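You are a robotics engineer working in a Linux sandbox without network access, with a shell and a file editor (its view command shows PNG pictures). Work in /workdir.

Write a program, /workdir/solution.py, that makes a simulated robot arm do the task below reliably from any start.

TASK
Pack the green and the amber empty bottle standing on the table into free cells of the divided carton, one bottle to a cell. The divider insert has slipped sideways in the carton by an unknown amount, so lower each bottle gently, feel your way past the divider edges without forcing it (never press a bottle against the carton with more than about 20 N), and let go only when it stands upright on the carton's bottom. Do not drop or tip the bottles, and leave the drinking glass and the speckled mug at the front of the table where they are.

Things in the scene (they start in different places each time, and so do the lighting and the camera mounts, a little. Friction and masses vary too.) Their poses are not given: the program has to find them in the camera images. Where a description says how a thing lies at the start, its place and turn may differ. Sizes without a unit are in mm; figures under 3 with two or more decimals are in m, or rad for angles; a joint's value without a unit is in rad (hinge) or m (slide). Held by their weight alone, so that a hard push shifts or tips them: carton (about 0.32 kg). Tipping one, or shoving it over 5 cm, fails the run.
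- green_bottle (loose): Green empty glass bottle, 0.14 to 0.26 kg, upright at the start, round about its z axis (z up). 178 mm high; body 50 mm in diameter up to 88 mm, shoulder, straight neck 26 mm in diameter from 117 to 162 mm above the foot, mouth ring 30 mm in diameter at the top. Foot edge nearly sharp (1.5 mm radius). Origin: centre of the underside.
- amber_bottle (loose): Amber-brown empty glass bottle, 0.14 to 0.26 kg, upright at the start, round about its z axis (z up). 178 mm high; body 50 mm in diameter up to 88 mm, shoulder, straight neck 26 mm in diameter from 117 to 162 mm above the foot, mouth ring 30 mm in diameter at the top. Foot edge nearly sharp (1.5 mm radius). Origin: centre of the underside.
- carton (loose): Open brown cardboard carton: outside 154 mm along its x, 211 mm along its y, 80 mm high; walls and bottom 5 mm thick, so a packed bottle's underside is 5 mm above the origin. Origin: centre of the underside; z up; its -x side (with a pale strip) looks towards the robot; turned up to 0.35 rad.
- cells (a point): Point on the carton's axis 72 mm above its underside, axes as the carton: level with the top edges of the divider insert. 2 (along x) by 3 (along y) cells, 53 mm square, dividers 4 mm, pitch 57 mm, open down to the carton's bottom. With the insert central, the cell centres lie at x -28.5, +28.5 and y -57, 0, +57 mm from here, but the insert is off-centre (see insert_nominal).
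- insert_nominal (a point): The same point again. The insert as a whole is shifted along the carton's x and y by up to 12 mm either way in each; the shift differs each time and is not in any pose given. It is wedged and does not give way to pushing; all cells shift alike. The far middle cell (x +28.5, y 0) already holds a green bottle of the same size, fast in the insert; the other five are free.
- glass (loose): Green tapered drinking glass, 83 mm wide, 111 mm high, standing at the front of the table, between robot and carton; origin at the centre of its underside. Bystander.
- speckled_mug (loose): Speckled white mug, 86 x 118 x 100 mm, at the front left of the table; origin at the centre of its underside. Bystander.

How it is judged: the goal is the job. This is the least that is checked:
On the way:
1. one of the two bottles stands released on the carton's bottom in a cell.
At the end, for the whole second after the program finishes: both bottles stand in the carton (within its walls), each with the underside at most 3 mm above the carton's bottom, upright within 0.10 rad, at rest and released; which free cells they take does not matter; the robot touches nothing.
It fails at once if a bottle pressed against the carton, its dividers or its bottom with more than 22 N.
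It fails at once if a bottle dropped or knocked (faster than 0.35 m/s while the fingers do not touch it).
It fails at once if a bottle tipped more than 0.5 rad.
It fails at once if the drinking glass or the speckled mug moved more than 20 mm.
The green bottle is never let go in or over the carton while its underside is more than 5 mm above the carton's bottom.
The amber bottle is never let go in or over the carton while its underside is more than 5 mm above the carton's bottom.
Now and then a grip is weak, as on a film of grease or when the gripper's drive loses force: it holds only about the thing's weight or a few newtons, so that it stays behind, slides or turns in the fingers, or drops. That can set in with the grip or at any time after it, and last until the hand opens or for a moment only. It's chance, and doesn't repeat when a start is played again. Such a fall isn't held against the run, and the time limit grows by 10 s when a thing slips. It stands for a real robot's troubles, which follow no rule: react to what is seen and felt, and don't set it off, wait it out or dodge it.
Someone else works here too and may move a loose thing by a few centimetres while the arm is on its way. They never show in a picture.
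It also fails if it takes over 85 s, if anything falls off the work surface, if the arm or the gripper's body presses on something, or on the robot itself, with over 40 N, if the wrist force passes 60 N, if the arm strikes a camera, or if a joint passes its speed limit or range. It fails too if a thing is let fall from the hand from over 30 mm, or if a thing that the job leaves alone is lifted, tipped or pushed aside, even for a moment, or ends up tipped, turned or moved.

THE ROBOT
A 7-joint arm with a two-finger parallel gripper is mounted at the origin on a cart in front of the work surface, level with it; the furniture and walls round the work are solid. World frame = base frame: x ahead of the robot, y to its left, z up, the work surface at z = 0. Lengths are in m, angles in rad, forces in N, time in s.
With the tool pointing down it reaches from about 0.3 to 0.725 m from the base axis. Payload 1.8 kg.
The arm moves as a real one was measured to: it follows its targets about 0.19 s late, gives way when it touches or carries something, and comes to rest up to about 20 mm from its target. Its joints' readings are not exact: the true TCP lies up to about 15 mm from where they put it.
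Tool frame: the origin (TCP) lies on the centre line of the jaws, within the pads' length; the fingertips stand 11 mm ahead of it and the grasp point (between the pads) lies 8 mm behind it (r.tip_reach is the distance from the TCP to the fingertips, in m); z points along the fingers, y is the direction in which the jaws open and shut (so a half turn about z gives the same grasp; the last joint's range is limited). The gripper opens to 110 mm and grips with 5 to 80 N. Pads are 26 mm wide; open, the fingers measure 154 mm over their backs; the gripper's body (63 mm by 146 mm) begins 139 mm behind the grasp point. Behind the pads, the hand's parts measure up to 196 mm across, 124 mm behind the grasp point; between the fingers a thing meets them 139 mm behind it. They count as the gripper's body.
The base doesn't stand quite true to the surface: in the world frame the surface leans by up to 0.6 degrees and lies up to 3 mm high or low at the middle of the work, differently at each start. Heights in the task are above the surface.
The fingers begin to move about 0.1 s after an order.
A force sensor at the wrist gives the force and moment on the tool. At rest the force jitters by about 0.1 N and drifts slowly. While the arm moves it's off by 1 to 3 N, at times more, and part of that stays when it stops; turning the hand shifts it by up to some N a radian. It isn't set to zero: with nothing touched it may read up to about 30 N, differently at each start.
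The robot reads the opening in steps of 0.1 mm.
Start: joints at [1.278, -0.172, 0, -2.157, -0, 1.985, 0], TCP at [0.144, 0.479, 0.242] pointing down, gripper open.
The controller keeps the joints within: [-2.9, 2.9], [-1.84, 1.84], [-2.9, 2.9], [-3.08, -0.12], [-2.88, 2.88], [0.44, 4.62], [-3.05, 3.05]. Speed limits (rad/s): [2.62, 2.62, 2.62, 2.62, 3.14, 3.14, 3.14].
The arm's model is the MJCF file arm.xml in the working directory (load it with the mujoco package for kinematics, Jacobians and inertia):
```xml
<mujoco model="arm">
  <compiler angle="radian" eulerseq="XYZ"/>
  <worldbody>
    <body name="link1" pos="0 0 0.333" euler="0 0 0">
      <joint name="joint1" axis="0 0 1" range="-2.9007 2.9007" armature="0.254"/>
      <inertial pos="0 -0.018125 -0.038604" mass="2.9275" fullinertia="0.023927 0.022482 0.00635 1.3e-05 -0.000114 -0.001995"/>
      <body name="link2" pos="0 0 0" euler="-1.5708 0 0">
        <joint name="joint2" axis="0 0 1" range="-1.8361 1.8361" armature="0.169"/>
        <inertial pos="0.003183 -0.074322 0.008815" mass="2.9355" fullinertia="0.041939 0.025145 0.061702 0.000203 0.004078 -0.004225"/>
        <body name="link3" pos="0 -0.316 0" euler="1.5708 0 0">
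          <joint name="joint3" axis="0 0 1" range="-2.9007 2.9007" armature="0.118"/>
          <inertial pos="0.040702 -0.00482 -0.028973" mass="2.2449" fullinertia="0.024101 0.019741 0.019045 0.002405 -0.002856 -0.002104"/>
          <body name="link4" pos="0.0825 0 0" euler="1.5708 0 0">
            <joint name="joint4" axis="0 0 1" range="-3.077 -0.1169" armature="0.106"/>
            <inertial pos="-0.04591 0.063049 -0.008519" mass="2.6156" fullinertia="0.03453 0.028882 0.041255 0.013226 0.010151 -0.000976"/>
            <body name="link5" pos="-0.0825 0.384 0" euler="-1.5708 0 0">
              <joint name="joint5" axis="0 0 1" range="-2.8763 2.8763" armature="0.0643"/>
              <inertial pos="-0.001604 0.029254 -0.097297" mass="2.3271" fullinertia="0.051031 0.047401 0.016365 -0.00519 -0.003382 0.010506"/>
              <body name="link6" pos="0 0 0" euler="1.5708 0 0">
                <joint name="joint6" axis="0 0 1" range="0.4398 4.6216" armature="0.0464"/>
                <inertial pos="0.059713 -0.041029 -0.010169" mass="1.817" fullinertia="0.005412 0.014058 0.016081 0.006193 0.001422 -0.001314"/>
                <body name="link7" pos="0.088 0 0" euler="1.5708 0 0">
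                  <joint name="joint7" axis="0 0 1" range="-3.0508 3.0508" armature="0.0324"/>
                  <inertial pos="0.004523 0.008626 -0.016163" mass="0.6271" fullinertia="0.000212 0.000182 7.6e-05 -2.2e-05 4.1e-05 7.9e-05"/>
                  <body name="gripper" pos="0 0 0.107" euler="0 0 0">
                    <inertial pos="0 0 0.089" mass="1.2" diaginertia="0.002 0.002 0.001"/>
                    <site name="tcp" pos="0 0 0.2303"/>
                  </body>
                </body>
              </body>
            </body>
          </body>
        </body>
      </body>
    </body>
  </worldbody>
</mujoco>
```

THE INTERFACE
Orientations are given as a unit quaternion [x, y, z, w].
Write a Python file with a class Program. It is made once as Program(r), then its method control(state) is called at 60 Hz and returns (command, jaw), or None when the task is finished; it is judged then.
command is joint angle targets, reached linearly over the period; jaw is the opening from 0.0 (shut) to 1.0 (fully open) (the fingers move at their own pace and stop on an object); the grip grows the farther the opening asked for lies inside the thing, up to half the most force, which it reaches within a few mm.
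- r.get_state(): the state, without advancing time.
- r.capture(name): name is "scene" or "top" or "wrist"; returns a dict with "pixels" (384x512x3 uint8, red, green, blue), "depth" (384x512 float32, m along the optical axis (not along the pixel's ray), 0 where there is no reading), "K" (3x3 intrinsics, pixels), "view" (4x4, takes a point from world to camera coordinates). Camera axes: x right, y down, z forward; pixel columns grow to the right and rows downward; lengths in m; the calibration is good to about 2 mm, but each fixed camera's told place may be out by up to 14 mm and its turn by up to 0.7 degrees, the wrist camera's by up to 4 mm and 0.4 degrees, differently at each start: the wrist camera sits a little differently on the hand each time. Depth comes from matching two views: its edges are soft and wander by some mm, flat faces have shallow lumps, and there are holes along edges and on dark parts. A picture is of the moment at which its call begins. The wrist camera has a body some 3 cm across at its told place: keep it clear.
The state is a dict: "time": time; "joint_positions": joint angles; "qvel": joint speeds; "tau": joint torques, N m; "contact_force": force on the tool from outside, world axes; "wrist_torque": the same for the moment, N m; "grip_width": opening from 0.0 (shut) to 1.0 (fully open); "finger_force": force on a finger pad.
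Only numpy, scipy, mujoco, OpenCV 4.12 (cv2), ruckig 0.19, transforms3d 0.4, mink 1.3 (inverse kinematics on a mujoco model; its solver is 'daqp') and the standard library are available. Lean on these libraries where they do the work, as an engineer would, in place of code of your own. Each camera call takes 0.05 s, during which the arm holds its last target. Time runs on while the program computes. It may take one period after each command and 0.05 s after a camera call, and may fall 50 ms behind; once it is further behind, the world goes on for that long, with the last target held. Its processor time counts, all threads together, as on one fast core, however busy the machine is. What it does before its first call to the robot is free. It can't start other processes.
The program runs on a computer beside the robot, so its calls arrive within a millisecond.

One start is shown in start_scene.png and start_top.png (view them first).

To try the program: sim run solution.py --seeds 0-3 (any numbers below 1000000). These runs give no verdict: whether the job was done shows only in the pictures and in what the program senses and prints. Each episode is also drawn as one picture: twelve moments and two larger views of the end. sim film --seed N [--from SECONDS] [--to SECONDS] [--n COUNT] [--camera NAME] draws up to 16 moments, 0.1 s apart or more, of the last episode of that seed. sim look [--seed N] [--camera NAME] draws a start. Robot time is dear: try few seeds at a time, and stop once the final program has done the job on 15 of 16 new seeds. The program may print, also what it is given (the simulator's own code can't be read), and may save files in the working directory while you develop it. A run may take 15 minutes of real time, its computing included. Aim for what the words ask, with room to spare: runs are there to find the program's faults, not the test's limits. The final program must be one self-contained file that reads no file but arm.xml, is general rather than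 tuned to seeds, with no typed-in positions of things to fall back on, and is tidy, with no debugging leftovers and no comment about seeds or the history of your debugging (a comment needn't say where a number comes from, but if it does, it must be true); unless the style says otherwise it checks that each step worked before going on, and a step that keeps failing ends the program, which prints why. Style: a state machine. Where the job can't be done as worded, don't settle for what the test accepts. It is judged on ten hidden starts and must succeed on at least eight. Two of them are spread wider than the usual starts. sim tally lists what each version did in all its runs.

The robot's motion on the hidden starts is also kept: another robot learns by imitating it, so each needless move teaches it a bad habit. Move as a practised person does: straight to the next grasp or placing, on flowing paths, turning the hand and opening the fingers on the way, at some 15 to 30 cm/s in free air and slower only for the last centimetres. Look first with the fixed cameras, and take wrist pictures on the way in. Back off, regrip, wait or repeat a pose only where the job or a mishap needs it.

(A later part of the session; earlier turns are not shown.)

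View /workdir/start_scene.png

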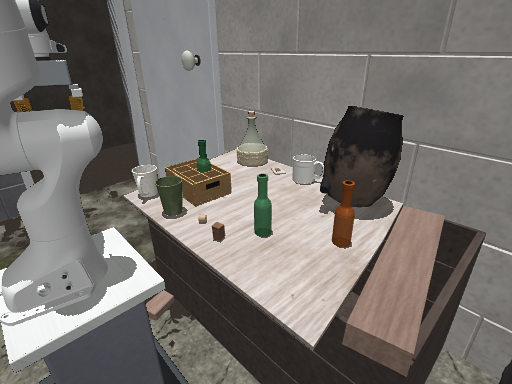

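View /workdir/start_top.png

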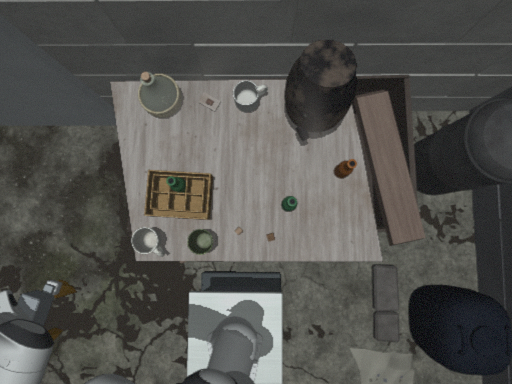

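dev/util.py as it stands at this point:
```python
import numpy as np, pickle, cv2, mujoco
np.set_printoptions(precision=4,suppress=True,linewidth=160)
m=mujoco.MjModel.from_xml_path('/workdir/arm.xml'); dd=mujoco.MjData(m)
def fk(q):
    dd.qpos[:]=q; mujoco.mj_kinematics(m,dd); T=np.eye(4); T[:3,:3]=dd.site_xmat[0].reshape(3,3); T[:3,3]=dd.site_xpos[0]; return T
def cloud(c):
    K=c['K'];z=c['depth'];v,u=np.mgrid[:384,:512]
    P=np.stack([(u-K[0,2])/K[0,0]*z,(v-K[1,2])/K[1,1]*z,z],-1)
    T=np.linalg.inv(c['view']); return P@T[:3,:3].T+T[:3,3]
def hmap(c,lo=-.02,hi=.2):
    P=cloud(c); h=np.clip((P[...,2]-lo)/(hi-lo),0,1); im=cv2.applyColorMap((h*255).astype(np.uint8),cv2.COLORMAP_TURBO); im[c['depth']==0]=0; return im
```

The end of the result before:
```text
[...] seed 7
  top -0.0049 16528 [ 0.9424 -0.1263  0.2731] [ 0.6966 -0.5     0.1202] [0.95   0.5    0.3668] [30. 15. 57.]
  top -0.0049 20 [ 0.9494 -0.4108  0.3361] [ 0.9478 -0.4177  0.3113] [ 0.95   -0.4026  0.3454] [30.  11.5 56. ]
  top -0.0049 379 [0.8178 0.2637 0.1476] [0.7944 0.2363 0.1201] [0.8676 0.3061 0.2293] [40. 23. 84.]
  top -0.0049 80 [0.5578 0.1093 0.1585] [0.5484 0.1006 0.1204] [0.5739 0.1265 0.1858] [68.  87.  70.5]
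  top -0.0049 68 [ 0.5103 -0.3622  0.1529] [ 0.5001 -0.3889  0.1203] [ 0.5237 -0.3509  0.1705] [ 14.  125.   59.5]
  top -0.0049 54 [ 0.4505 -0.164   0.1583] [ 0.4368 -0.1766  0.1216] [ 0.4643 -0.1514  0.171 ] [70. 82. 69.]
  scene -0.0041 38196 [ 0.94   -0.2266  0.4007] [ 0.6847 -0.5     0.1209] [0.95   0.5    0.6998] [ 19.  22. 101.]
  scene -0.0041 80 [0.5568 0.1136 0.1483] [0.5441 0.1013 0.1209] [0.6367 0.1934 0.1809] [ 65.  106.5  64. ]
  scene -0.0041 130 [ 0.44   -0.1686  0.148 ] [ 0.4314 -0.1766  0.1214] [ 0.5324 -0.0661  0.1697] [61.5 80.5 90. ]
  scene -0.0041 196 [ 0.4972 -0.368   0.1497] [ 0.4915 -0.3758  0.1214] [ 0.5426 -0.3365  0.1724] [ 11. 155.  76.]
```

```bash
cd /workdir; cat > dev/probe1.py <<'E'
import numpy as np, pickle, mujoco
from scipy.spatial.transform import Rotation as Rot
m=mujoco.MjModel.from_xml_path('arm.xml'); d=mujoco.MjData(m)
def fkj(q):
    d.qpos[:]=q; mujoco.mj_kinematics(m,d); mujoco.mj_comPos(m,d)
    J=np.zeros((6,7)); mujoco.mj_jacSite(m,d,J[:3],J[3:],0)
    return d.site_xpos[0].copy(), d.site_xmat[0].reshape(3,3).copy(), J
def Rz(y): c,s=np.cos(y),np.sin(y); return np.array([[c,s,0],[s,-c,0],[0,0,-1.]])
def ik(q,p,y):
    q=q.copy()
    for _ in range(3):
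        pp,R,J=fkj(q); e=np.r_[p-pp,Rot.from_matrix(Rz(y)@R.T).as_rotvec()]
        Ji=np.linalg.pinv(J); n=np.zeros(7); n[2]=-q[2]*.1
        q+=Ji@e+(np.eye(7)-Ji@J)@n
    return q
W=[(2.2,[.47,.17,.30,-.2],1),(1,None,1),(1.5,[.45,-.187,.30,-.3],1),(.7,None,1),(.8,[.45,-.187,.23,-.3],.6),(1,None,.6),
(1.5,[.46,-.187,.23,-.3],.24),(1.5,[.45,-.177,.23,-.3],.24),(1.5,[.45,-.187,.24,-.3],.24),(.5,None,.24),(1.7,[.5,.07,.25,-.3],.24),(1,None,.24)]
class Program:
    def __init__(s,r): s.r=r; s.log=[]; s.pics=[]; s.g=s.run(); next(s.g)
    def control(s,st):
        try: return s.g.send(st)
        except StopIteration:
            pickle.dump((s.log,s.pics),open('data/p1.pkl','wb')); return None
    def run(s):
        st=yield
        q=st['joint_positions'].copy(); p,R,_=fkj(q); a=np.r_[p,np.arctan2(R[1,0],R[0,0])]
        for T,b,jaw in W:
            pic=b is None
            b=a if b is None else np.array(b); n=int(T*60)
            for i in range(n):
                u=(i+1)/n; u=u**3*(10-15*u+6*u*u); x=a+(b-a)*u
                q=ik(q,x[:3],x[3]); s.log.append((st,q.copy(),jaw)); st=yield q,jaw
            a=b
            if pic: s.pics.append((st,s.r.capture('wrist')))
E
sim run dev/probe1.py --seeds 0; cat > dev/v2.py <<'E'
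from util import *
log,pics=pickle.load(open('/workdir/data/p1.pkl','rb'))
ims=[np.vstack([c['pixels'][...,::-1],hmap(c)]) for _,c in pics]
cv2.imwrite('/workdir/pics/a.png',np.vstack([np.hstack(ims[:3]),np.hstack(ims[3:]+[0*ims[0]])]))
for st,q,j in log[::12]:
    print('%.2f'%st['time'],fk(q)[:3,3],(fk(st['joint_positions'])[:3,3]-fk(q)[:3,3])*1e3,(st['joint_positions']-q)*1e3//1,(st['contact_force']-log[0][0]['contact_force']).round(1),round(st['grip_width'],3))
E
cd dev; python3 v2.py; python3 -c "import matplotlib"
```

View /workdir/pics/a.png

```text
seed 0: ran (16.45 s)
  peaks (forces smoothed over 0.04 s; joint_speed as a share of its limit): {'wrist_N': 2.08, 'joint_speed': 0.35}
seed 0 drawn, picture: /workdir/pics/film_9_0.png
1 run
0.00 [0.1438 0.4769 0.2403] [-0.0014  0.0013 -0.0003] [-1.  3.  0.  4. -1. -5. -1.] [0. 0. 0.] 1.0
0.20 [0.1464 0.4744 0.2408] [-2.9068  1.7198 -1.4477] [ 4.  8.  1.  6.  0. -4. -6.] [-0.3  0.2 -0. ] 1.0
0.40 [0.1601 0.4616 0.2433] [-15.2886  12.6023  -5.6383] [ 31.  34.   5.  23.   1.   1. -31.] [-1.   0.4  0.3] 1.0
0.60 [0.1888 0.4346 0.2486] [-30.364   31.4418 -10.9835] [ 73.  72.   6.  48.   4.  14. -60.] [-1.5  0.8 -0.4] 1.0
0.80 [0.2315 0.3944 0.2564] [-41.371   49.7167 -14.4049] [117.  89.   4.  51.   9.  35. -86.] [-1.1  1.1 -0.8] 1.0
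1.00 [0.2838 0.3452 0.266 ] [-48.0681  59.7486 -15.3406] [ 154.   71.   -2.   28.   13.   46. -102.] [-0.1  0.8 -0.8] 1.0
1.20 [0.3391 0.2932 0.2761] [-49.4239  60.317  -14.4457] [ 173.   25.  -11.  -15.   10.   47. -107.] [ 1.1  1.  -0.4] 1.0
1.40 [0.3902 0.2451 0.2854] [-46.6631  52.4336 -15.5021] [ 165.  -28.  -20.  -69.    6.   54. -107.] [ 0.5  0.8 -0.6] 1.0
1.60 [0.4308 0.2069 0.2928] [-40.4432  37.9332 -13.4097] [ 136.  -71.  -30. -108.    1.   58.  -98.] [ 0.7 -0.1  0.3] 1.0
1.80 [0.4569 0.1823 0.2976] [-27.639   21.2581  -8.9046] [ 100.  -77.  -40. -106.   -3.   55.  -79.] [ 0.3 -0.8 -0. ] 1.0
2.00 [0.4683 0.1716 0.2997] [-12.3203   6.7539  -7.4046] [ 62. -51. -41. -77.  -5.  49. -50.] [ 1.1 -1.3  0.2] 1.0
2.20 [0.47 0.17 0.3 ] [-1.264  -1.4047 -7.0296] [ 33. -24. -33. -47.  -6.  43. -24.] [ 0.5 -1.1 -0. ] 1.0
2.40 [0.47 0.17 0.3 ] [ 1.008  -1.676  -6.6664] [ 23. -16. -25. -37.  -7.  39. -13.] [ 0.5 -0.5 -0.3] 1.0
2.60 [0.47 0.17 0.3 ] [ 0.5428 -0.4666 -6.1803] [ 22. -15. -22. -36.  -7.  37.  -9.] [ 0.4 -0.6 -0.1] 1.0
2.80 [0.47 0.17 0.3 ] [ 0.5302 -0.5451 -6.1561] [ 22. -15. -21. -36.  -7.  37.  -9.] [ 0.6 -0.6 -0.2] 1.0
3.00 [0.47 0.17 0.3 ] [ 0.5547 -0.7517 -6.2025] [ 21. -15. -21. -36.  -7.  37.  -9.] [ 0.5 -0.8 -0.2] 1.0
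3.20 [0.47 0.17 0.3 ] [ 0.577  -0.7076 -6.1428] [ 21. -16. -21. -36.  -7.  37.  -9.] [ 0.5 -0.7 -0.2] 1.0
3.45 [0.4695 0.1614 0.3   ] [ 1.071   7.6935 -6.1871] [ 31.  -5. -16. -25.  -6.  36.   4.] [ 0.4 -0.4 -0.1] 1.0
3.65 [0.4673 0.1218 0.3   ] [ 4.2707 40.8992 -6.5249] [74. 36.  3. 17. -1. 32. 64.] [-0.2  0.6 -0.4] 1.0
3.85 [0.4633 0.0498 0.3   ] [12.3383 79.6306 -6.7351] [134.  78.  20.  59.   8.  24. 138.] [1.4 1.5 0. ] 1.0
4.05 [ 0.4583 -0.0381  0.3   ] [18.0038 92.8865 -6.0195] [183.  57.   8.  39.  10.  21. 176.] [1.2 0.2 0.2] 1.0
4.25 [ 0.4539 -0.1179  0.3   ] [15.7727 78.958  -4.2042] [187.  -1. -19. -13.   2.  20. 163.] [ 0.7 -2.1  0.6] 1.0
4.45 [ 0.451  -0.1692  0.3   ] [ 4.5239 48.9479 -4.3136] [144. -40. -44. -52.  -6.  19. 109.] [ 1.  -1.3 -0.8] 1.0
4.65 [ 0.45   -0.1864  0.3   ] [-6.1877 14.5612 -4.4165] [ 84. -42. -58. -54. -12.  19.  46.] [ 0.3 -2.3 -0.3] 1.0
4.85 [ 0.45  -0.187  0.3  ] [-6.7563 -1.8196 -5.1104] [ 39. -22. -42. -36. -15.  19.  18.] [ 0.4 -1.6 -0.2] 1.0
5.05 [ 0.45  -0.187  0.3  ] [-4.2277 -0.0264 -5.7456] [ 28. -15. -24. -31. -16.  19.  18.] [ 0.5 -0.6 -0.2] 1.0
5.25 [ 0.45  -0.187  0.3  ] [-3.5786  0.9316 -5.4773] [ 26. -15. -20. -30. -16.  19.  18.] [ 0.4 -0.9  0. ] 1.0
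5.45 [ 0.45  -0.187  0.3  ] [-3.7681  0.3019 -5.3711] [ 25. -15. -20. -30. -16.  19.  18.] [ 0.4 -0.7  0. ] 1.0
5.70 [ 0.45   -0.187   0.2911] [-3.7971  0.2044  3.4818] [ 25. -17. -20.  -9. -16.  -3.  18.] [ 0.3 -0.6  0.1] 0.765
5.90 [ 0.45   -0.187   0.2623] [-4.3488  0.4794 27.8144] [ 25. -22. -19.  50. -16. -74.  18.] [ 0.4 -1.1  1.5] 0.603
6.10 [ 0.45   -0.187   0.2358] [-3.2373  0.1297 29.2941] [ 24. -20. -19.  56. -16. -83.  18.] [ 0.8 -0.3  0.7] 0.6
6.30 [ 0.45  -0.187  0.23 ] [-4.1046  0.5326  4.6078] [ 24.  -1. -19.  14. -16. -31.  18.] [-0.  -1.2 -1. ] 0.6
6.50 [ 0.45  -0.187  0.23 ] [-4.9426  0.8128 -4.7692] [ 24.   6. -19.  -2. -16. -11.  18.] [ 0.3 -0.6 -0.1] 0.6
6.70 [ 0.45  -0.187  0.23 ] [-4.2473  0.5204 -4.5656] [ 23.   6. -19.  -2. -16.  -9.  18.] [ 0.5 -0.6  0.1] 0.6
6.90 [ 0.45  -0.187  0.23 ] [-4.2024  0.4801 -4.5621] [ 23.   6. -19.  -2. -16.  -9.  18.] [ 0.3 -0.6  0.2] 0.6
7.10 [ 0.45  -0.187  0.23 ] [-4.1988  0.4457 -4.5473] [ 23.   6. -19.  -2. -16.  -9.  18.] [ 0.4 -0.5  0.1] 0.6
7.30 [ 0.45  -0.187  0.23 ] [-4.2143  0.4719 -4.584 ] [ 23.   6. -19.  -2. -16.  -9.  18.] [ 0.4 -0.5  0.1] 0.6
7.55 [ 0.4502 -0.187   0.23  ] [-4.4348  0.4748 -4.5524] [ 23.   6. -19.  -2. -16.  -9.  18.] [ 0.4 -0.6  0.1] 0.369
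7.75 [ 0.4513 -0.187   0.23  ] [-5.4683  0.411  -4.5308] [ 23.   3. -20.  -6. -16.  -9.  17.] [ 0.4 -0.5  0. ] 0.242
7.95 [ 0.4534 -0.187   0.23  ] [-7.1055  0.4891 -4.443 ] [ 21.  -3. -19. -11. -16.  -7.  15.] [ 0.5 -0.5  0.1] 0.24
8.15 [ 0.4558 -0.187   0.23  ] [-8.949   0.7382 -4.3601] [ 20. -10. -19. -19. -16.  -6.  14.] [ 0.4 -0.6  0.1] 0.24
8.35 [ 0.4581 -0.187   0.23  ] [-10.3603   0.9949  -4.1391] [ 18. -16. -17. -25. -16.  -3.  12.] [ 0.3 -0.8  0.3] 0.24
8.55 [ 0.4595 -0.187   0.23  ] [-10.8957   1.1562  -3.4537] [ 16. -20. -16. -28. -16.  -3.  11.] [ 0.4 -0.7 -0. ] 0.24
8.75 [ 0.46  -0.187  0.23 ] [-10.3546   1.0291  -3.0156] [ 16. -20. -15. -27. -16.  -3.  10.] [ 0.5 -0.6 -0. ] 0.24
8.95 [ 0.46  -0.187  0.23 ] [-9.7092  0.7474 -3.1301] [ 16. -17. -15. -25. -16.  -3.  10.] [ 0.2 -0.7 -0. ] 0.24
9.15 [ 0.4593 -0.1863  0.23  ] [-8.981   0.1106 -3.2534] [ 15. -14. -15. -22. -16.  -3.  10.] [ 0.4 -0.7  0. ] 0.24
9.35 [ 0.4577 -0.1847  0.23  ] [-7.3161 -1.2998 -3.2939] [ 14.  -8. -15. -15. -16.  -3.   8.] [ 0.4 -0.7  0. ] 0.24
9.55 [ 0.4554 -0.1824  0.23  ] [-4.8087 -3.1193 -3.275 ] [ 11.   1. -14.  -5. -16.  -4.   5.] [ 0.4 -0.7 -0.1] 0.24
9.75 [ 0.453 -0.18   0.23 ] [-2.0922 -4.8598 -3.3004] [  9.  11. -13.   5. -16.  -4.   3.] [ 0.3 -0.9  0. ] 0.24
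9.95 [ 0.4511 -0.1781  0.23  ] [ 0.0136 -6.0085 -3.3946] [  6.  18. -11.  12. -16.  -4.   0.] [ 0.4 -0.8  0.2] 0.24
10.15 [ 0.4502 -0.1772  0.23  ] [ 0.316  -6.0593 -4.386 ] [  5.  22.  -9.  14. -16.  -5.  -1.] [ 0.5 -0.5 -0.1] 0.24
10.35 [ 0.45  -0.177  0.23 ] [-0.3639 -5.6178 -4.8929] [  4.  21.  -8.  12. -16.  -5.  -1.] [ 0.5 -0.9 -0. ] 0.24
10.55 [ 0.45   -0.1772  0.2302] [-0.7079 -5.2418 -4.8752] [  5.  19.  -8.  10. -16.  -4.  -1.] [ 0.6 -0.7  0.1] 0.24
10.75 [ 0.45   -0.1783  0.2313] [-0.6877 -4.1438 -5.758 ] [  6.  18.  -8.   7. -16.  -1.   1.] [ 0.4 -0.7  0.1] 0.24
10.95 [ 0.45   -0.1804  0.2334] [-0.6363 -2.1389 -7.3987] [ 10.  16.  -7.   0. -16.   4.   5.] [ 0.6 -0.7 -0. ] 0.24
11.15 [ 0.45   -0.1828  0.2358] [-0.3904  0.2272 -8.7892] [ 14.  13.  -7.  -7. -16.  11.  10.] [ 0.3 -0.7 -0.3] 0.24
11.35 [ 0.45   -0.1851  0.2381] [-0.2221  2.0326 -9.607 ] [ 17.   9.  -7. -14. -16.  17.  14.] [ 0.3 -0.6 -0.1] 0.24
11.55 [ 0.45   -0.1865  0.2395] [-0.4343  1.6559 -9.6114] [ 17.   6.  -7. -18. -16.  20.  17.] [ 0.5 -0.5 -0.1] 0.24
11.75 [ 0.45  -0.187  0.24 ] [-0.0077  0.3613 -8.7983] [ 16.   5.  -8. -17. -16.  22.  18.] [ 0.6 -0.9  0. ] 0.24
11.95 [ 0.45  -0.187  0.24 ] [ 0.2872 -0.2414 -8.2494] [ 15.   5.  -8. -16. -16.  22.  18.] [ 0.7 -0.6 -0.2] 0.24
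12.15 [ 0.45  -0.187  0.24 ] [ 0.3024 -0.2133 -8.2278] [ 15.   5.  -8. -16. -16.  22.  18.] [ 0.6 -0.6 -0.1] 0.24
12.35 [ 0.45  -0.187  0.24 ] [ 0.2953 -0.2466 -8.2341] [ 15.   5.  -8. -16. -16.  22.  18.] [ 0.7 -0.6 -0.1] 0.24
12.60 [ 0.4508 -0.1826  0.2402] [-0.5794 -4.6388 -8.4103] [ 10.   8. -12. -14. -17.  22.  10.] [ 0.7 -0.6 -0.1] 0.24
12.80 [ 0.4549 -0.1617  0.241 ] [ -4.1455 -24.4829  -9.0343] [-23.  19. -20.  -4. -19.  24. -32.] [ 0.2 -1.1 -0.1] 0.24
13.00 [ 0.4628 -0.1214  0.2426] [ -5.4286 -48.9602  -8.9449] [-73.  30. -20.   7. -17.  28. -92.] [ 0.3 -2.6  0.1] 0.24
13.20 [ 0.4732 -0.0679  0.2446] [ -3.037  -61.4332  -8.1331] [-107.   26.  -12.    3.  -15.   31. -123.] [ 0.3 -1.4  0.5] 0.24
13.40 [ 0.484  -0.0125  0.2468] [ -2.4506 -59.8804  -8.1828] [-118.    3.    1.  -21.  -12.   34. -126.] [ 1.3 -0.7 -0. ] 0.24
13.60 [0.4929 0.0333 0.2486] [ -5.5493 -47.597   -9.1965] [-104.  -26.   13.  -54.   -9.   39. -104.] [ 0.5  0.1 -1.2] 0.24
13.80 [0.4982 0.0609 0.2496] [ -6.5301 -27.954   -6.0027] [-76. -44.  25. -67.  -6.  42. -65.] [-0.1 -0.8  0.8] 0.24
14.00 [0.4999 0.0697 0.25  ] [-3.8614 -7.9208 -4.5507] [-44. -34.  33. -53.  -4.  41. -27.] [0.3 0.6 0.8] 0.24
14.20 [0.5  0.07 0.25] [-1.0282 -0.0255 -5.426 ] [-22. -19.  24. -39.  -3.  39. -11.] [ 0.6 -0.2  0.1] 0.24
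14.40 [0.5  0.07 0.25] [-0.0735 -1.6995 -5.7684] [-18. -15.  16. -36.  -3.  38. -11.] [ 0.6 -1.  -0. ] 0.24
14.60 [0.5  0.07 0.25] [ 0.0354 -2.3182 -5.5122] [-17. -15.  14. -35.  -3.  37. -11.] [ 0.5 -0.6  0.1] 0.24
14.80 [0.5  0.07 0.25] [-0.0207 -1.9566 -5.4848] [-16. -15.  14. -35.  -3.  37. -11.] [ 0.4 -0.7  0. ] 0.24
15.00 [0.5  0.07 0.25] [-0.031  -1.9044 -5.4831] [-16. -15.  14. -35.  -3.  37. -11.] [ 0.4 -0.7 -0. ] 0.24
Traceback (most recent call last):
  File "<string>", line 1, in <module>
    import matplotlib
ModuleNotFoundError: No module named 'matplotlib'
```

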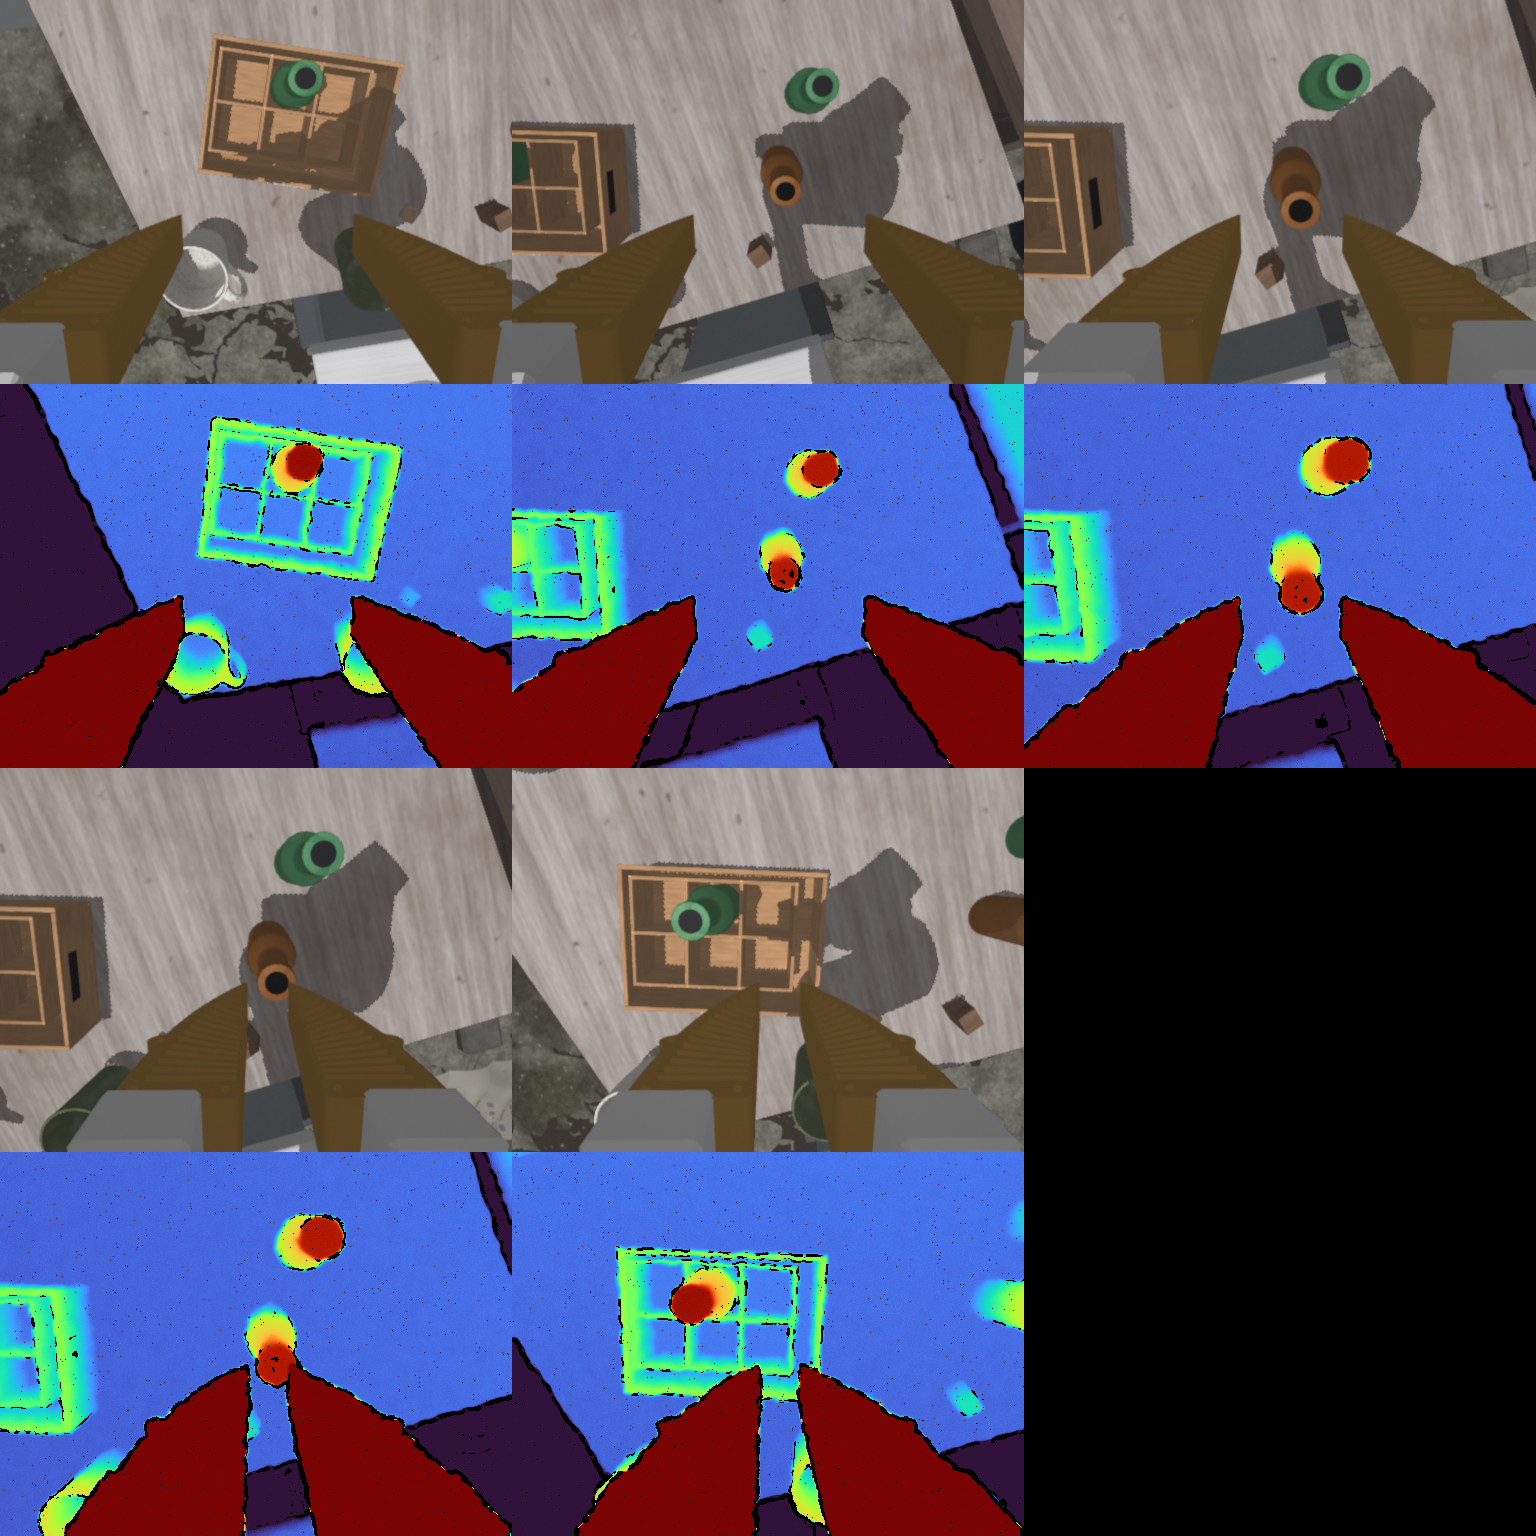

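```bash
cd /workdir/dev; cat > id.py <<'E'
from util import *
log,pics=pickle.load(open('/workdir/data/p1.pkl','rb'))
t=np.array([l[0]['time'] for l in log]);q=np.array([l[0]['joint_positions'] for l in log]);v=np.array([l[0]['qvel'] for l in log]);tau=np.array([l[0]['tau'] for l in log]);c=np.array([l[1] for l in log])
B=[];Js=[];Ms=[]
for a,b in zip(q,v):
    dd.qpos[:]=a;dd.qvel[:]=b;mujoco.mj_forward(m,dd);B.append(dd.qfrc_bias.copy());J=np.zeros((6,7));mujoco.mj_jacBody(m,dd,J[:3],J[3:],m.body('gripper').id);Js.append(J);M=np.zeros((7,7));
    for i in range(7): e=np.zeros(7);e[i]=1;r=np.zeros(7);mujoco.mj_mulM(m,dd,r,e);M[i]=r
    Ms.append(M)
B=np.array(B);Js=np.array(Js);u=tau-B;Ms=np.array(Ms)
print('noise q',q[170:190].std(0),'v',v[170:190].std(0),'tau',tau[170:190].std(0))
for i in range(0,len(t),25): print('%.2f'%t[i],u[i].round(2),((c[i]-q[i])*1e3).round(),v[i].round(2))
for dl in (0,1,2,3,4,5):
    cc=np.array([np.interp(t-dl/60,t+1/60,c[:,j]) for j in range(7)]).T;e=cc-q
    A=[];y=[]
    for i in range(len(t)):
        J=Js[i]
        A.append(np.c_[np.diag(e[i]),-np.diag(v[i]),J[:3].T@J[:3]@e[i],J[3:].T@J[3:]@e[i],-J[:3].T@J[:3]@v[i],-J[3:].T@J[3:]@v[i],np.eye(7)]);y.append(u[i])
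    A=np.vstack(A);y=np.hstack(y);x=np.linalg.lstsq(A,y,rcond=None)[0];print(dl,(A@x-y).reshape(-1,7).std(0),x.round(1))
acc=np.gradient(v,t,axis=0);from scipy.ndimage import uniform_filter1d as uf
f=uf(u-np.einsum('nij,nj->ni',Ms,acc),5,axis=0)
for j in range(7):
    k=abs(v[:,j])>.02
    A=np.c_[np.sign(v[k,j]),v[k,j],np.ones(k.sum())];x=np.linalg.lstsq(A,f[k,j],rcond=None)[0];print(j,k.sum(),x,(A@x-f[k,j]).std())
E
python3 id.py
```

```text
noise q [0.0001 0.     0.     0.     0.     0.     0.    ] v [0.0014 0.0008 0.0009 0.0007 0.0006 0.0006 0.0006] tau [0.0549 0.0451 0.0589 0.0537 0.0618 0.0343 0.0503]
0.00 [-0.11 -0.36 -0.09  0.54  0.02  0.11  0.11] [ 0. -3. -0. -4.  0.  4.  0.] [-0. -0. -0. -0.  0.  0. -0.]
0.42 [-2.23 -2.14 -1.69  0.4  -0.13  0.08  0.32] [-35. -37.  -6. -26.  -2.  -2.  33.] [-0.04 -0.01 -0.03 -0.02 -0.    0.    0.09]
0.83 [-2.85 -2.56 -2.16  0.69 -0.58 -0.97  0.38] [-124.  -89.   -4.  -50.  -10.  -39.   89.] [-0.47 -0.26 -0.08 -0.18 -0.   -0.04  0.32]
1.25 [-1.44 -0.52 -1.1   0.89 -0.6  -0.76  0.36] [-174.  -12.   13.   27.  -10.  -48.  107.] [-0.81 -0.13 -0.04  0.   -0.01 -0.09  0.4 ]
1.67 [ 0.17  1.25  1.55  1.91 -0.22 -0.78  0.31] [-125.   78.   33.  111.   -0.  -58.   93.] [-0.62  0.16 -0.    0.28 -0.   -0.08  0.35]
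2.08 [ 0.25 -0.6   1.87  1.94  0.45 -0.87  0.33] [-48.  38.  38.  63.   5. -47.  37.] [-0.22  0.16  0.07  0.18  0.   -0.04  0.15]
2.50 [-1.19 -0.26  0.63  2.01  0.38 -0.85  0.3 ] [-23.  15.  22.  36.   6. -38.  10.] [-0.   -0.    0.02  0.01 -0.   -0.01  0.02]
2.92 [-1.03 -0.29  0.76  1.95  0.41 -0.85  0.28] [-22.  15.  21.  35.   6. -37.   8.] [-0. -0. -0. -0.  0.  0. -0.]
3.38 [-1.16 -0.27  0.74  1.95  0.36 -0.77  0.2 ] [-25.  11.  18.  31.   6. -37.   4.] [-0.  0. -0.  0. -0. -0. -0.]
3.80 [-4.57 -3.05 -4.23  0.36 -0.61 -0.96 -0.45] [-119.  -72.  -18.  -54.   -6.  -26. -123.] [-0.37 -0.09 -0.07 -0.09  0.   -0.03 -0.33]
4.22 [-1.18 -0.3  -0.65  0.71 -0.67 -0.55 -0.29] [-190.   -9.   14.    4.   -4.  -20. -169.] [-0.91 -0.1  -0.09 -0.07 -0.01  0.   -0.84]
4.63 [ 1.56  0.47  3.31  1.88  0.4  -0.   -0.22] [-90.  43.  58.  55.  11. -20. -51.] [-0.49  0.11  0.11  0.11  0.   -0.   -0.34]
5.05 [-1.4  -0.03  0.22  2.17  0.7  -0.12 -0.18] [-29.  15.  24.  31.  15. -20. -18.] [-0.02  0.01  0.06  0.01  0.   -0.   -0.  ]
5.52 [-1.19 -0.04  0.47  2.04  0.62 -0.29 -0.25] [-25.  15.  19.  30.  16. -20. -19.] [-0.  0.  0.  0. -0.  0.  0.]
5.93 [-1.28  2.3   0.51 -1.42  0.77  0.57 -0.28] [-25.  22.  19. -57.  16.  82. -19.] [-0.    0.06 -0.   -0.16 -0.    0.2  -0.  ]
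6.35 [-1.16 -1.93  0.54  2.14  0.74  0.73 -0.3 ] [-24.  -3.  19.  -7.  16.  21. -19.] [-0.    0.07 -0.   -0.12 -0.    0.15  0.  ]
6.77 [-1.22 -1.05  0.59  1.15  0.6   0.63 -0.24] [-24.  -7.  19.   1.  16.   9. -19.] [ 0.  0. -0. -0. -0.  0. -0.]
7.18 [-1.2  -1.11  0.58  1.22  0.58  0.52 -0.13] [-24.  -7.  19.   1.  16.   9. -19.] [-0.  0.  0. -0.  0.  0. -0.]
7.65 [-1.19 -1.11  0.68  1.15  0.72  0.69 -0.27] [-24.  -5.  19.   3.  16.   8. -18.] [-0. -0.  0. -0.  0.  0.  0.]
8.07 [-1.16 -0.57  0.58  1.55  0.76  0.63 -0.13] [-21.   7.  18.  15.  16.   6. -15.] [0.   0.   0.   0.   0.   0.01 0.  ]
8.48 [-0.86  0.2   0.62  1.94  0.69  0.6  -0.19] [-17.  19.  16.  27.  16.   2. -12.] [ 0.   -0.    0.    0.01  0.    0.   -0.  ]
8.90 [-0.71  0.12  0.61  1.81  0.75  0.67  0.  ] [-16.  17.  15.  25.  16.   2. -11.] [ 0.    0.01  0.    0.01 -0.   -0.   -0.  ]
9.32 [-0.59  0.02  0.67  1.73  0.66  0.54  0.04] [-15.   9.  15.  16.  16.   3.  -9.] [-0. -0.  0.  0. -0.  0.  0.]
9.73 [-0.18 -0.87  0.6   0.64  0.69  0.29  0.06] [ -9. -10.  12.  -4.  16.   4.  -3.] [-0.    0.    0.01  0.   -0.    0.   -0.  ]
10.15 [ 0.01 -1.81  0.5   0.44  0.81  0.24  0.07] [ -5. -22.   9. -14.  16.   4.   0.] [-0.   -0.    0.   -0.01  0.   -0.   -0.  ]
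10.57 [ 0.06 -1.57  0.63  0.51  0.8   0.26  0.08] [ -5. -20.   8. -10.  16.   3.   0.] [-0.   -0.01 -0.   -0.    0.   -0.    0.  ]
10.98 [-0.51 -1.83  0.03  0.95  0.67 -0.05  0.13] [-11. -16.   7.   0.  15.  -6.  -6.] [-0.   -0.01  0.   -0.   -0.    0.   -0.  ]
11.40 [-1.36 -1.69 -0.59  1.89  0.72 -0.06 -0.1 ] [-18.  -9.   7.  15.  15. -18. -16.] [-0.02 -0.01 -0.   -0.    0.    0.   -0.  ]
11.82 [-1.02 -1.6  -0.37  1.81  0.69 -0.32 -0.21] [-16.  -6.   8.  16.  16. -22. -18.] [-0.01  0.    0.    0.01  0.    0.   -0.  ]
12.23 [-1.15 -1.6  -0.49  1.86  0.59 -0.32 -0.23] [-16.  -6.   8.  15.  16. -22. -19.] [ 0. -0.  0. -0. -0. -0. -0.]
12.70 [ 0.08 -1.8   0.71  1.73  0.88 -0.36 -0.16] [  2. -13.  16.   9.  17. -23.   5.] [-0. -0.  0. -0.  0.  0. -0.]
13.12 [ 2.39 -1.79  2.28  0.33  0.88 -0.88  0.42] [ 95. -31.  16.  -8.  16. -30. 113.] [ 0.37 -0.04  0.09 -0.    0.02 -0.01  0.43]
13.53 [ 0.19 -0.89  0.19  2.31  0.83 -0.69  0.37] [111.  16. -10.  43.  10. -38. 113.] [0.58 0.   0.01 0.01 0.   0.   0.58]
13.95 [-1.05  0.42 -2.49  1.63  0.32 -0.96  0.28] [ 52.  38. -33.  57.   4. -42.  35.] [ 0.27  0.1  -0.04  0.12  0.   -0.01  0.23]
14.37 [ 0.65 -0.15 -0.69  2.    0.24 -0.89  0.24] [ 18.  15. -17.  36.   2. -39.  10.] [ 0.01  0.01 -0.03  0.01 -0.   -0.   -0.  ]
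14.78 [ 0.56 -0.14 -0.87  1.96  0.32 -0.82  0.31] [ 16.  15. -14.  34.   2. -37.  10.] [ 0.  0.  0.  0.  0. -0.  0.]
0 [0.1775 0.2149 0.1585 0.2214 0.0765 0.1391 0.1045] [ 37.6  31.7  49.   23.3  37.   26.5   9.8   7.7   6.1   4.2   5.1   1.4   4.    1.5 201.2   6.6  25.7   1.4  -0.2  -0.3  -0.2   0.5   0.1   0.1   0.1]
1 [0.147  0.1711 0.136  0.174  0.0686 0.1095 0.0878] [ 38.5  31.7  49.2  24.2  36.4  26.6  10.5   7.3   6.4   4.7   5.4   2.1   3.7   1.6 244.2   8.3  29.2   1.6  -0.1  -0.2  -0.2   0.4   0.1   0.1   0.1]
2 [0.1146 0.1319 0.1125 0.1254 0.0613 0.0818 0.0711] [ 39.2  31.2  49.5  24.8  35.7  26.4  10.9   6.8   6.6   5.1   5.7   2.7   3.4   1.5 295.1  10.2  32.5   1.7  -0.1  -0.1  -0.2   0.3   0.1   0.1   0.1]
3 [0.0868 0.1131 0.0929 0.0889 0.056  0.063  0.0578] [ 39.6  30.2  49.9  24.8  35.1  25.9  10.7   6.2   6.7   5.4   5.7   3.3   3.    1.4 353.7  12.3  35.2   1.8  -0.1   0.1  -0.2   0.1   0.    0.    0.1]
4 [0.0855 0.1347 0.0928 0.0981 0.0543 0.0644 0.0526] [ 39.6  28.7  50.4  24.   34.6  25.4  10.1   5.6   6.8   5.4   5.7   3.6   2.6   1.2 418.2  14.5  36.7   1.9  -0.1   0.2  -0.2  -0.    0.   -0.    0.1]
5 [0.128  0.1896 0.1262 0.1521 0.0571 0.0853 0.0579] [ 39.3  26.9  50.9  22.6  34.3  24.8   8.9   4.8   6.8   5.1   5.5   3.7   2.1   1.  484.3  16.5  36.5   1.8  -0.1   0.4  -0.2  -0.2   0.   -0.1   0. ]
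0 305 [ 0.8017  0.3652 -0.2822] 0.08434900855904341
1 274 [ 0.9809 -0.0788 -0.8338] 0.10532925857797344
2 252 [ 0.7012  1.4559 -0.129 ] 0.14137410465474862
3 259 [0.7262 0.4165 1.2425] 0.05632919605456911
4 48 [ 0.7691 -0.0852  0.1005] 0.022220638343107092
5 159 [ 0.7418 -0.099  -0.1128] 0.027427619845602942
6 284 [0.3199 0.0183 0.0125] 0.02715246071204933
```

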